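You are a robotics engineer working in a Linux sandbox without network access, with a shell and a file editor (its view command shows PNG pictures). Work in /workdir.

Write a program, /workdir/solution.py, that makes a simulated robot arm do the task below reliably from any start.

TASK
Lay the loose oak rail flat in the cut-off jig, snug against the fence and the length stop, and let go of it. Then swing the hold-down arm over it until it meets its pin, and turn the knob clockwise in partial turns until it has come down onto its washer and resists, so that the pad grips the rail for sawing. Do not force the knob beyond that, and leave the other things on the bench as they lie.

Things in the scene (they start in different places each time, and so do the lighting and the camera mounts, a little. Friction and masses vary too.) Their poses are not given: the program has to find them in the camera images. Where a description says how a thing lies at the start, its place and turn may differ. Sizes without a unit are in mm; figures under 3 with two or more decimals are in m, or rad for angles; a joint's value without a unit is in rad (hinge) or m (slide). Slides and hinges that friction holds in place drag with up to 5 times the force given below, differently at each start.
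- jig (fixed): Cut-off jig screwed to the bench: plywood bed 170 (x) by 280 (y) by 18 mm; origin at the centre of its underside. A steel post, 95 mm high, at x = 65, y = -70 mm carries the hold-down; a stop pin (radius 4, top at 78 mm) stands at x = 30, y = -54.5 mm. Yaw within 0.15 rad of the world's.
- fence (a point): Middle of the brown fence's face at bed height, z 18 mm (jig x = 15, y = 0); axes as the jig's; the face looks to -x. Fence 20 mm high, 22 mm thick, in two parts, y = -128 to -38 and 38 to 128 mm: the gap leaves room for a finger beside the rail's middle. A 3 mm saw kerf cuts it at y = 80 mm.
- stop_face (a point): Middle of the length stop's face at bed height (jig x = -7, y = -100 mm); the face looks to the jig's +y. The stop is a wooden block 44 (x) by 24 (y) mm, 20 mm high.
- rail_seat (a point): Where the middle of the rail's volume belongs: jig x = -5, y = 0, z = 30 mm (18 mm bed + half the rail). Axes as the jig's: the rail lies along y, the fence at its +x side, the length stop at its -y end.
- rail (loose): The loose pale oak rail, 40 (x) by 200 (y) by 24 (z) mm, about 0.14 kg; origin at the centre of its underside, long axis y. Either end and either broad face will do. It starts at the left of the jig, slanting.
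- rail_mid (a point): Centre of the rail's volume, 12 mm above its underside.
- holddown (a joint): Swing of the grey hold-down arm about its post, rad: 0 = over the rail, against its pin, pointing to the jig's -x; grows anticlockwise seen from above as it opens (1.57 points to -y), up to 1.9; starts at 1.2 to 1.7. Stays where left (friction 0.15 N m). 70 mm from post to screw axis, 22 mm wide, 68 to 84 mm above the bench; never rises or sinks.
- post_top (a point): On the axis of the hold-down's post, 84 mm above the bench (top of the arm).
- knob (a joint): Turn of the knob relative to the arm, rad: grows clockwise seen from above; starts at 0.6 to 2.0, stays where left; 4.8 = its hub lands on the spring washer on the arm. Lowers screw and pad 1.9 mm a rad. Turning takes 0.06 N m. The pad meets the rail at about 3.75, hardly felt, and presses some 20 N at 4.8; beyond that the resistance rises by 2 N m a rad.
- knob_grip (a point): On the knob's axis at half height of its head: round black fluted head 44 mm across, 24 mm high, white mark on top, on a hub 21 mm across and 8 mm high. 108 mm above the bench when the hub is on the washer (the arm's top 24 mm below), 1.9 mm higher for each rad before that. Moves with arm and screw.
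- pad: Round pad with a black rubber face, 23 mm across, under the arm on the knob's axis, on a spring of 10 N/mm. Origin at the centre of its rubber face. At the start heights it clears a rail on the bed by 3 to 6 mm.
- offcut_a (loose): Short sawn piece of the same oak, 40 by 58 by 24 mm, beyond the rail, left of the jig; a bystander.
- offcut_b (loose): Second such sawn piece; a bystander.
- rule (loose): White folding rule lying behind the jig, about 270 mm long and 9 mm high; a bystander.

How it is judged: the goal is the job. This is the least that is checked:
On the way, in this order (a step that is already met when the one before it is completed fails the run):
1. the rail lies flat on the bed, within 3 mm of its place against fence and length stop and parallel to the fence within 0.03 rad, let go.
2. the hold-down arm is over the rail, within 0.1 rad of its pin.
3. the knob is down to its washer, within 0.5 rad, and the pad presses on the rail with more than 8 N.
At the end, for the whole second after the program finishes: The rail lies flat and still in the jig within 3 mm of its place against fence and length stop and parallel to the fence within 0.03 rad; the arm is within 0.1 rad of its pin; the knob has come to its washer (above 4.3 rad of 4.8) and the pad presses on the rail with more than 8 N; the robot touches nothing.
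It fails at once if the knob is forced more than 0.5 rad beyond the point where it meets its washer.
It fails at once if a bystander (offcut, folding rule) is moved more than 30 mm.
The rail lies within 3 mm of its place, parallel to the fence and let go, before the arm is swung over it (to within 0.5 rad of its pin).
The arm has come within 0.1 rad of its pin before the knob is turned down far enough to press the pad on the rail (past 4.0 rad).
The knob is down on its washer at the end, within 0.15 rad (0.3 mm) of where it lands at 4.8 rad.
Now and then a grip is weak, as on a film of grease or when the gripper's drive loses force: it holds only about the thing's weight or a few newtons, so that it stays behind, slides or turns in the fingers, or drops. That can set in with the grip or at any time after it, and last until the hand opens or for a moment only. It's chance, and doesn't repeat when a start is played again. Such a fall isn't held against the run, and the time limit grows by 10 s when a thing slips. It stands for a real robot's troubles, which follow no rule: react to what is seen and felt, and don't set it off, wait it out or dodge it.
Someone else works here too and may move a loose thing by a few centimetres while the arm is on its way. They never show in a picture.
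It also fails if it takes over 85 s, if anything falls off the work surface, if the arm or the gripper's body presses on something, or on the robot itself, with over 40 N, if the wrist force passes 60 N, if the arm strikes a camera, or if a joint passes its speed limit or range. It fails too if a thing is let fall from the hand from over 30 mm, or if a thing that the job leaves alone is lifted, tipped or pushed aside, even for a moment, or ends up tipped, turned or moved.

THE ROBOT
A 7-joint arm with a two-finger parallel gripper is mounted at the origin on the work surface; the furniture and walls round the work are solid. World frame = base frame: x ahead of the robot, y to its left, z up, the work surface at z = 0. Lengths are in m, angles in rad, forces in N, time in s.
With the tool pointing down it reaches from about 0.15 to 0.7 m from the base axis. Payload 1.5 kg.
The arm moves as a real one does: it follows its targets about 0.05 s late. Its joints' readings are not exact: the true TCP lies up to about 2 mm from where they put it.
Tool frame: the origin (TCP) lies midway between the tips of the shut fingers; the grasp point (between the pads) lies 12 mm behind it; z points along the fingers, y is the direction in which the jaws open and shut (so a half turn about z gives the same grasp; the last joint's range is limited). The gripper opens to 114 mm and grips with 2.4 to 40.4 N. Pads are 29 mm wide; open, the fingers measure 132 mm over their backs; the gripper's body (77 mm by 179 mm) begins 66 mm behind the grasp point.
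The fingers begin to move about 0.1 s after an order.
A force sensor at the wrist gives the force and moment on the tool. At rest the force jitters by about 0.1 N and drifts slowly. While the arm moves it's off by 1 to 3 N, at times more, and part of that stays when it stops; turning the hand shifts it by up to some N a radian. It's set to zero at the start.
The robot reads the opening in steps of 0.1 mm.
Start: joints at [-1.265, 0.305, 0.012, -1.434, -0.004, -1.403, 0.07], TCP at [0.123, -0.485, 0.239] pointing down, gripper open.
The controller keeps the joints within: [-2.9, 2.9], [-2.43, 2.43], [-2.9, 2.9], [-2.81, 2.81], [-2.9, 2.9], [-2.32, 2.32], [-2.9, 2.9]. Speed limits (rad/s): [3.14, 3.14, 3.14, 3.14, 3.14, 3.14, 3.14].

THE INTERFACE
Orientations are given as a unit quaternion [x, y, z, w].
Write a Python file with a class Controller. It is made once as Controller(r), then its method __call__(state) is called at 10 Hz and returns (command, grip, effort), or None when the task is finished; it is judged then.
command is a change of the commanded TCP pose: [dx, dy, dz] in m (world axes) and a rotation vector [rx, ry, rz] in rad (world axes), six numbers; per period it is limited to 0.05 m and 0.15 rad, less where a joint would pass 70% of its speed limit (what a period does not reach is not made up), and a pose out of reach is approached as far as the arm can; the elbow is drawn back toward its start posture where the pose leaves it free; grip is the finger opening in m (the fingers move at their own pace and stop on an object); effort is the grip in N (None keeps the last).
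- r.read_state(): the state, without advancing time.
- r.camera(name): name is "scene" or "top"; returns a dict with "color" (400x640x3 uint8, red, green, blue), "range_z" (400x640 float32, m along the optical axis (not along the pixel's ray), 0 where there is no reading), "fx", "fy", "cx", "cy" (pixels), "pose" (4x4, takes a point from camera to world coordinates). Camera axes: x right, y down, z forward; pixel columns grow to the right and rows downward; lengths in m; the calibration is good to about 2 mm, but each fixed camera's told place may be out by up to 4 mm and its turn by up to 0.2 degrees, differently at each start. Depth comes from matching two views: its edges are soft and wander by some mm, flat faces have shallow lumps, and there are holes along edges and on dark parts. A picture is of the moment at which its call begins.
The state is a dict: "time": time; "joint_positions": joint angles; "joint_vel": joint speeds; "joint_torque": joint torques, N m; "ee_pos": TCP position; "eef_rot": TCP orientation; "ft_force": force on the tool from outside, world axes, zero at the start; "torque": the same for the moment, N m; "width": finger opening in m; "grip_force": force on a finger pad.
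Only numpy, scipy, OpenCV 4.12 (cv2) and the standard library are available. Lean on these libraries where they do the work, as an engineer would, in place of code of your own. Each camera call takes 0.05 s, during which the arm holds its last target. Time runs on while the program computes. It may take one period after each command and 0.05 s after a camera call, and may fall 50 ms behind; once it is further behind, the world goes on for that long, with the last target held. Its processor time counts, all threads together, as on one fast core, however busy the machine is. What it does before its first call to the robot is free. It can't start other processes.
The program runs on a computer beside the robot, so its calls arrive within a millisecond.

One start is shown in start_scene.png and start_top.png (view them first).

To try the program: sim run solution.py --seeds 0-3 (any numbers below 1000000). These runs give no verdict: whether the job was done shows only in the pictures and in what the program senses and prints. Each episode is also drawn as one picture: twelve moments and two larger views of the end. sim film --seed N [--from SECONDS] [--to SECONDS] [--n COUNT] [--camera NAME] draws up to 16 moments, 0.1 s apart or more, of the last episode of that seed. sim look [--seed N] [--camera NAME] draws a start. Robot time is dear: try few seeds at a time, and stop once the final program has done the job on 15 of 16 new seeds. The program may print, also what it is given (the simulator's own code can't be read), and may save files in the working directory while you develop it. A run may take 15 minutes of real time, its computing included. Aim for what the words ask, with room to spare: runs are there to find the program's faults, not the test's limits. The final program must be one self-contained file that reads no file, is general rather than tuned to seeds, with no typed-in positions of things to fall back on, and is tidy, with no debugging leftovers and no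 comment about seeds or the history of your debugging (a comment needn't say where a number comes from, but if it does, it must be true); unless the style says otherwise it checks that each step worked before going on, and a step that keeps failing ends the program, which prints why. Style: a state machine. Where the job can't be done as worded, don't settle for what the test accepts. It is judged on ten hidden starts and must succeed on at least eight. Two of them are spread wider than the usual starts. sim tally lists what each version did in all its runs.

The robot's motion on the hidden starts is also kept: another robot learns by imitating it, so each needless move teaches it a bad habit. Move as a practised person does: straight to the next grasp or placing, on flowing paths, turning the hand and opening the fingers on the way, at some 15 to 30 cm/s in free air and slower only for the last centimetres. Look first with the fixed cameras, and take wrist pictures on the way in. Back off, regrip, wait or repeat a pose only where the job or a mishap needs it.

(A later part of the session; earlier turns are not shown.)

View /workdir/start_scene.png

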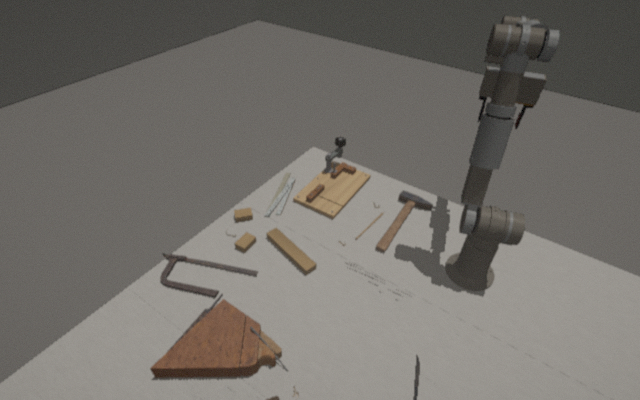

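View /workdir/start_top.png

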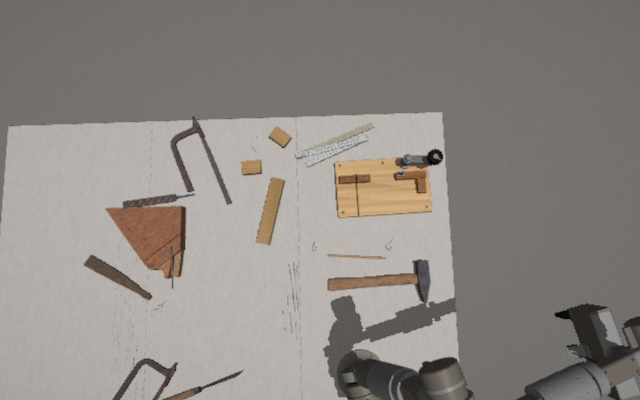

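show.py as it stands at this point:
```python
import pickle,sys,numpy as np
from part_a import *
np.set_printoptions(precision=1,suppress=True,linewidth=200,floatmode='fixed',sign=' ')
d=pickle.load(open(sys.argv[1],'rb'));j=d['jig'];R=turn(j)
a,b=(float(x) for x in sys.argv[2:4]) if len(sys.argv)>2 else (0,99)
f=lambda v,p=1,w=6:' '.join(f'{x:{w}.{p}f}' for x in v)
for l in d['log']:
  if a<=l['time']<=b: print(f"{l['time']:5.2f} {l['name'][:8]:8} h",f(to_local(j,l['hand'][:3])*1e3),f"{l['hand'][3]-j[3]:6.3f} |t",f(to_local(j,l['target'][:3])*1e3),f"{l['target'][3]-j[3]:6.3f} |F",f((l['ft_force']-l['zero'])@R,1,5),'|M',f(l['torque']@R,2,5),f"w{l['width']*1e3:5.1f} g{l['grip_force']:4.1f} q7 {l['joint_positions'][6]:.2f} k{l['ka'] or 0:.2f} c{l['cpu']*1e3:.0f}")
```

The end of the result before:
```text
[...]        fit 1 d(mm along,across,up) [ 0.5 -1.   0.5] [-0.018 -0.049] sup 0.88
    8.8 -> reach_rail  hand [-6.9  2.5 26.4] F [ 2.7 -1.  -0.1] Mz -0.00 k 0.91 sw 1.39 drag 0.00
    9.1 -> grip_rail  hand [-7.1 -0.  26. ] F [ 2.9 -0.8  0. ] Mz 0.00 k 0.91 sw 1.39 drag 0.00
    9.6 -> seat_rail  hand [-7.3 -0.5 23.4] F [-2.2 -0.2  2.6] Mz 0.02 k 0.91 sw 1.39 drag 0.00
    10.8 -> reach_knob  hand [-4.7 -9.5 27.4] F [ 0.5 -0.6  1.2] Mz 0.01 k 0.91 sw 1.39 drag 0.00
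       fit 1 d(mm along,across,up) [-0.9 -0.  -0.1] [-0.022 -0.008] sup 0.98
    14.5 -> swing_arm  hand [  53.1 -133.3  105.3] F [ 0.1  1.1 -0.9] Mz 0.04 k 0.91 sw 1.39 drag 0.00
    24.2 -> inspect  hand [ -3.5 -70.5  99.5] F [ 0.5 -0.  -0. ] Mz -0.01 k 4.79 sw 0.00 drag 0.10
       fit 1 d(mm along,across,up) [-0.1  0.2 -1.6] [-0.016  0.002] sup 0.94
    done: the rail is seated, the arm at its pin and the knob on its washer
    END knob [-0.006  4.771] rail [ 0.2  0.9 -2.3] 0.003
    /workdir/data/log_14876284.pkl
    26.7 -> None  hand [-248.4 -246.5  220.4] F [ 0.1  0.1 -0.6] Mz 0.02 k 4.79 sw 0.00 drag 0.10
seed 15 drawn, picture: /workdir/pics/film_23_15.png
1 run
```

```bash
cd /workdir; python3 show.py data/log_14772218.pkl 11.7 13.6 | cut -c1-165; python3 show.py data/log_14772218.pkl 16.6 25.4 | awk 'NR%3==0'| cut -c1-165; python3 -c "
import cv2,glob,numpy as np
f=sorted(glob.glob('pics/end_*'))[-8:];I=[cv2.imread(x) for x in f]
cv2.imwrite('pics/a.png',np.vstack([np.hstack(I[i:i+2]) for i in (0,2,4,6)]))"
```

View /workdir/pics/a.png

```text
11.72 carry_ra h  -25.1   46.5   57.1 -1.572 |t  -17.1   38.2   42.0 -1.571 |F  -0.3  -0.1   1.1 |M  0.00 -0.04  0.02 w 39.9 g35.0 q7 1.74 k1.89 c0
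11.82 carry_ra h  -19.3   37.9   47.1 -1.579 |t  -13.6   34.2   34.8 -1.571 |F  -0.3  -1.4  -0.4 |M -0.04 -0.04 -0.02 w 39.9 g35.0 q7 1.73 k1.89 c0
11.92 carry_ra h  -15.0   34.6   37.7 -1.578 |t  -11.1   31.5   29.6 -1.571 |F   0.5  -0.2  -0.2 |M -0.02 -0.05  0.00 w 39.9 g35.0 q7 1.72 k1.89 c0
12.02 carry_ra h  -12.3   31.9   31.6 -1.576 |t   -9.4   29.6   26.1 -1.571 |F   0.6  -1.4   0.1 |M  0.00 -0.03 -0.01 w 39.9 g35.0 q7 1.72 k1.89 c0
12.12 seat_rai h  -10.2   30.1   27.6 -1.575 |t   -6.9   27.8   25.7 -1.571 |F  -0.0  -0.6   0.2 |M  0.02  0.00  0.00 w 39.9 g35.0 q7 1.72 k1.89 c0
12.22 seat_rai h   -8.7   28.8   25.7 -1.574 |t   -4.4   25.8   25.2 -1.571 |F   0.2  -1.0  -0.2 |M  0.13  0.09 -0.01 w 39.9 g36.7 q7 1.71 k1.89 c0
12.32 seat_rai h   -8.6   28.0   25.8 -1.569 |t   -1.9   24.2   25.8 -1.571 |F  -3.6  -0.2   3.5 |M  0.16  0.61  0.04 w 39.9 g38.7 q7 1.71 k1.89 c0
12.42 seat_rai h   -8.6   27.9   25.9 -1.566 |t   -4.4   21.7   26.8 -1.571 |F  -8.1   0.8   5.8 |M  0.39  1.32  0.14 w 39.9 g42.9 q7 1.70 k1.89 c0
12.52 seat_rai h   -8.5   27.8   25.9 -1.563 |t   -6.9   19.2   27.8 -1.571 |F  -8.5   1.7   7.0 |M  0.56  1.45  0.17 w 39.9 g43.8 q7 1.70 k1.89 c0
12.62 seat_rai h   -8.6   27.7   25.8 -1.562 |t   -8.3   16.7   28.6 -1.571 |F  -5.6   3.2   4.1 |M  0.76  0.91  0.19 w 39.9 g40.5 q7 1.70 k1.89 c0
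12.72 seat_rai h   -8.5   25.0   25.4 -1.563 |t   -8.1   14.2   28.0 -1.571 |F  -2.8   2.0  -0.6 |M  0.38  0.41  0.09 w 39.9 g37.2 q7 1.70 k1.89 c0
12.82 seat_rai h   -5.1   19.2   26.1 -1.580 |t   -5.1   11.7   27.6 -1.571 |F  -0.9   2.6   0.4 |M  0.54  0.06 -0.06 w 39.9 g35.0 q7 1.71 k1.89 c0
12.92 seat_rai h   -5.3   19.1   26.0 -1.575 |t   -3.6    9.2   27.4 -1.571 |F   0.0   5.4   0.8 |M  1.07 -0.03  0.01 w 39.9 g35.0 q7 1.70 k1.89 c0
13.02 seat_rai h   -5.0   19.1   26.8 -1.578 |t   -3.0   13.1   27.1 -1.578 |F  -0.7   6.9  -0.1 |M  1.45  0.15 -0.06 w 39.9 g35.0 q7 1.70 k1.89 c0
13.12 seat_rai h   -4.6   19.1   27.4 -1.578 |t   -2.6   16.3   26.4 -1.578 |F  -1.0   5.9  -1.3 |M  1.36  0.13  0.00 w 39.9 g35.0 q7 1.70 k1.89 c0
13.22 seat_rai h   -3.3   19.2   28.2 -1.583 |t   -2.6   16.3   26.4 -1.578 |F  -0.7   3.5  -0.6 |M  0.96  0.10  0.02 w 39.9 g35.0 q7 1.71 k1.89 c1
13.32 seat_rai h   -3.1   19.1   28.1 -1.583 |t   -2.6   16.3   26.4 -1.578 |F  -0.7   4.1  -0.6 |M  0.97  0.10  0.01 w 39.9 g35.0 q7 1.71 k1.89 c0
13.42 reach_kn h   -2.0   12.3   28.9 -1.582 |t   -2.6   16.3   29.9 -1.578 |F   0.1  -0.8   1.1 |M -0.03 -0.00  0.01 w 46.8 g 0.0 q7 1.71 k1.89 c0
13.52 reach_kn h   -2.0   10.7   29.4 -1.584 |t   -2.6   16.3   40.3 -1.578 |F  -0.0  -0.8   1.4 |M  0.02 -0.02 -0.02 w 57.6 g 0.0 q7 1.71 k1.89 c0
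16.87 grip_kno h   54.7 -136.3  104.4  1.398 |t   53.1 -140.7  104.5  1.400 |F   2.0  -0.2   1.9 |M -0.11 -0.62  0.01 w 57.0 g 2.0 q7 -1.35 k1.89 c0
17.17 swing_ar h   57.9 -137.6  104.5  1.389 |t   51.1 -140.3  104.5  1.333 |F   5.3  -0.6  -1.3 |M -0.10 -0.97  0.09 w 43.7 g30.0 q7 -1.36 k1.89 c0
17.47 swing_ar h   51.0 -136.0  104.3  1.259 |t   32.1 -133.5  104.5  1.167 |F   9.8  -1.2   2.0 |M -0.14 -1.65 -0.05 w 43.7 g30.0 q7 -1.25 k1.89 c0
17.77 swing_ar h   32.4 -127.4  104.4  1.000 |t   15.3 -121.0  104.5  0.851 |F   8.2  -3.1   1.2 |M -0.31 -1.55 -0.00 w 43.7 g30.0 q7 -1.01 k1.89 c1
18.07 swing_ar h   17.1 -113.7  104.3  0.691 |t    2.9 -104.1  104.5  0.530 |F   8.2  -3.0   1.5 |M -0.45 -1.50  0.10 w 43.7 g30.0 q7 -0.72 k1.89 c0
18.37 swing_ar h    7.5  -98.2  104.3  0.379 |t   -3.9  -84.3  104.5  0.242 |F  10.1  -3.7   0.0 |M -0.62 -1.63  0.09 w 43.7 g30.0 q7 -0.41 k1.89 c0
18.67 swing_ar h    2.8  -83.6  104.2  0.128 |t   -4.9  -68.4  104.5  0.070 |F   8.7  -6.8  -1.1 |M -1.01 -1.57  0.03 w 43.7 g30.0 q7 -0.15 k1.89 c0
18.97 swing_ar h    1.8  -76.1  104.3  0.018 |t   -4.4  -62.7  104.5 -0.001 |F   8.4  -7.3  -4.1 |M -1.16 -1.45  0.02 w 43.7 g30.0 q7 -0.03 k1.89 c0
19.27 swing_ar h    1.6  -72.2  104.3 -0.039 |t   -3.8  -58.6  104.5 -0.062 |F   7.7  -7.9  -5.5 |M -1.19 -1.36  0.06 w 43.7 g30.0 q7 0.03 k1.89 c0
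19.57 swing_ar h    1.5  -70.1  104.3 -0.097 |t   -2.8  -54.5  104.5 -0.096 |F   8.1  -9.9  -6.8 |M -1.51 -1.53  0.12 w 43.7 g30.0 q7 0.09 k1.89 c0
19.87 turn_kno h    1.5  -70.6  104.1 -0.133 |t   -2.0  -72.1  102.6 -0.243 |F   7.0  -2.9  -0.1 |M -0.32 -1.32  0.08 w 43.7 g30.0 q7 0.12 k2.01 c0
20.17 turn_kno h    1.4  -71.3  103.5 -0.445 |t   -2.0  -71.7  102.8 -0.648 |F   5.0  -1.5   0.5 |M -0.48 -0.76  0.11 w 43.7 g29.9 q7 0.40 k2.32 c1
20.47 turn_kno h    0.9  -71.7  102.7 -0.850 |t   -2.0  -72.1  102.3 -1.053 |F   4.7  -1.7   0.9 |M -0.50 -0.65  0.09 w 43.7 g29.9 q7 0.77 k2.73 c0
20.77 turn_kno h    0.2  -71.9  102.0 -1.256 |t   -2.0  -72.6  101.9 -1.458 |F   4.8  -2.4   0.8 |M -0.39 -0.48  0.06 w 43.7 g29.9 q7 1.14 k3.13 c1
21.07 turn_kno h   -0.4  -71.8  101.2 -1.661 |t   -2.0  -72.7  101.5 -1.852 |F   4.1  -1.1   1.3 |M -0.25 -0.36  0.08 w 43.7 g29.9 q7 1.52 k3.54 c0
21.37 regrip_k h   -0.8  -71.6  100.7 -1.928 |t   -2.0  -72.9  101.5 -1.945 |F   3.4  -1.7  -0.0 |M -0.21 -0.32  0.07 w 43.7 g29.9 q7 1.77 k3.82 c0
21.67 regrip_k h   -4.0  -65.8   98.8 -1.940 |t   -2.2  -72.7  101.5 -1.878 |F  -0.3  -0.5   0.5 |M -0.01 -0.01 -0.02 w 60.8 g 0.0 q7 1.81 k3.82 c0
21.97 regrip_k h   -2.7  -67.1  100.1 -1.737 |t   -3.2  -71.7  101.2 -1.542 |F  -0.0   1.7   1.2 |M -0.04 -0.03 -0.01 w 64.0 g 0.0 q7 1.64 k3.82 c0
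22.27 regrip_k h   -4.0  -66.4   99.9 -1.338 |t   -4.3  -70.5  101.0 -1.164 |F  -0.1   0.8  -0.1 |M -0.02 -0.03 -0.00 w 64.0 g 0.0 q7 1.29 k3.82 c0
22.57 regrip_k h   -4.9  -66.1   99.8 -1.053 |t   -4.9  -70.0  100.9 -0.987 |F  -0.0  -0.3  -0.0 |M -0.01 -0.03 -0.02 w 64.0 g 0.0 q7 1.04 k3.82 c0
22.87 grip_kno h   -5.3  -66.3  100.2 -0.952 |t   -5.0  -69.9  100.9 -0.945 |F   0.2   0.0  -0.1 |M  0.00 -0.02  0.01 w 57.0 g 0.0 q7 0.96 k3.82 c0
23.17 turn_kno h   -3.6  -65.2  100.5 -0.966 |t   -3.9  -69.7   99.1 -1.081 |F   3.0   0.5  -2.5 |M  0.14 -0.64  0.10 w 43.6 g30.0 q7 0.97 k3.84 c0
23.47 turn_kno h   -1.8  -64.3   99.9 -1.281 |t   -2.0  -68.8   96.5 -1.486 |F   4.5   0.6  -2.1 |M -0.03 -0.75  0.14 w 43.6 g30.0 q7 1.26 k4.16 c1
23.77 turn_kno h    0.4  -64.0   99.2 -1.650 |t   -2.0  -68.5   96.0 -1.729 |F   7.2  -0.9  -4.0 |M -0.15 -1.07  0.17 w 43.6 g30.0 q7 1.60 k4.53 c0
24.07 turn_kno h    1.0  -64.0   99.1 -1.753 |t   -2.0  -68.2   95.9 -1.789 |F   7.8  -0.4  -4.6 |M -0.14 -1.19  0.17 w 43.6 g30.0 q7 1.70 k4.63 c0
24.37 turn_kno h    1.4  -64.1   98.9 -1.813 |t   -2.0  -68.0   95.8 -1.849 |F   7.7  -0.8  -3.7 |M -0.11 -1.12  0.16 w 43.6 g30.0 q7 1.76 k4.69 c0
24.67 turn_kno h    1.7  -64.2   98.8 -1.873 |t   -2.0  -67.8   95.7 -1.909 |F   7.5  -0.6  -1.8 |M -0.12 -1.11  0.15 w 43.6 g30.0 q7 1.82 k4.75 c0
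24.97 release_ h    2.0  -64.3   98.7 -1.919 |t    2.0  -67.8   95.1 -1.911 |F   7.0  -0.5  -1.6 |M -0.10 -1.01  0.56 w 43.6 g30.0 q7 1.87 k4.79 c0
25.27 find_kno h    2.4  -64.4   98.6 -1.910 |t    4.5  -67.2   96.8 -1.910 |F  -1.1   0.1   3.7 |M -0.07  0.02  0.09 w 43.7 g30.0 q7 1.87 k4.79 c0
```

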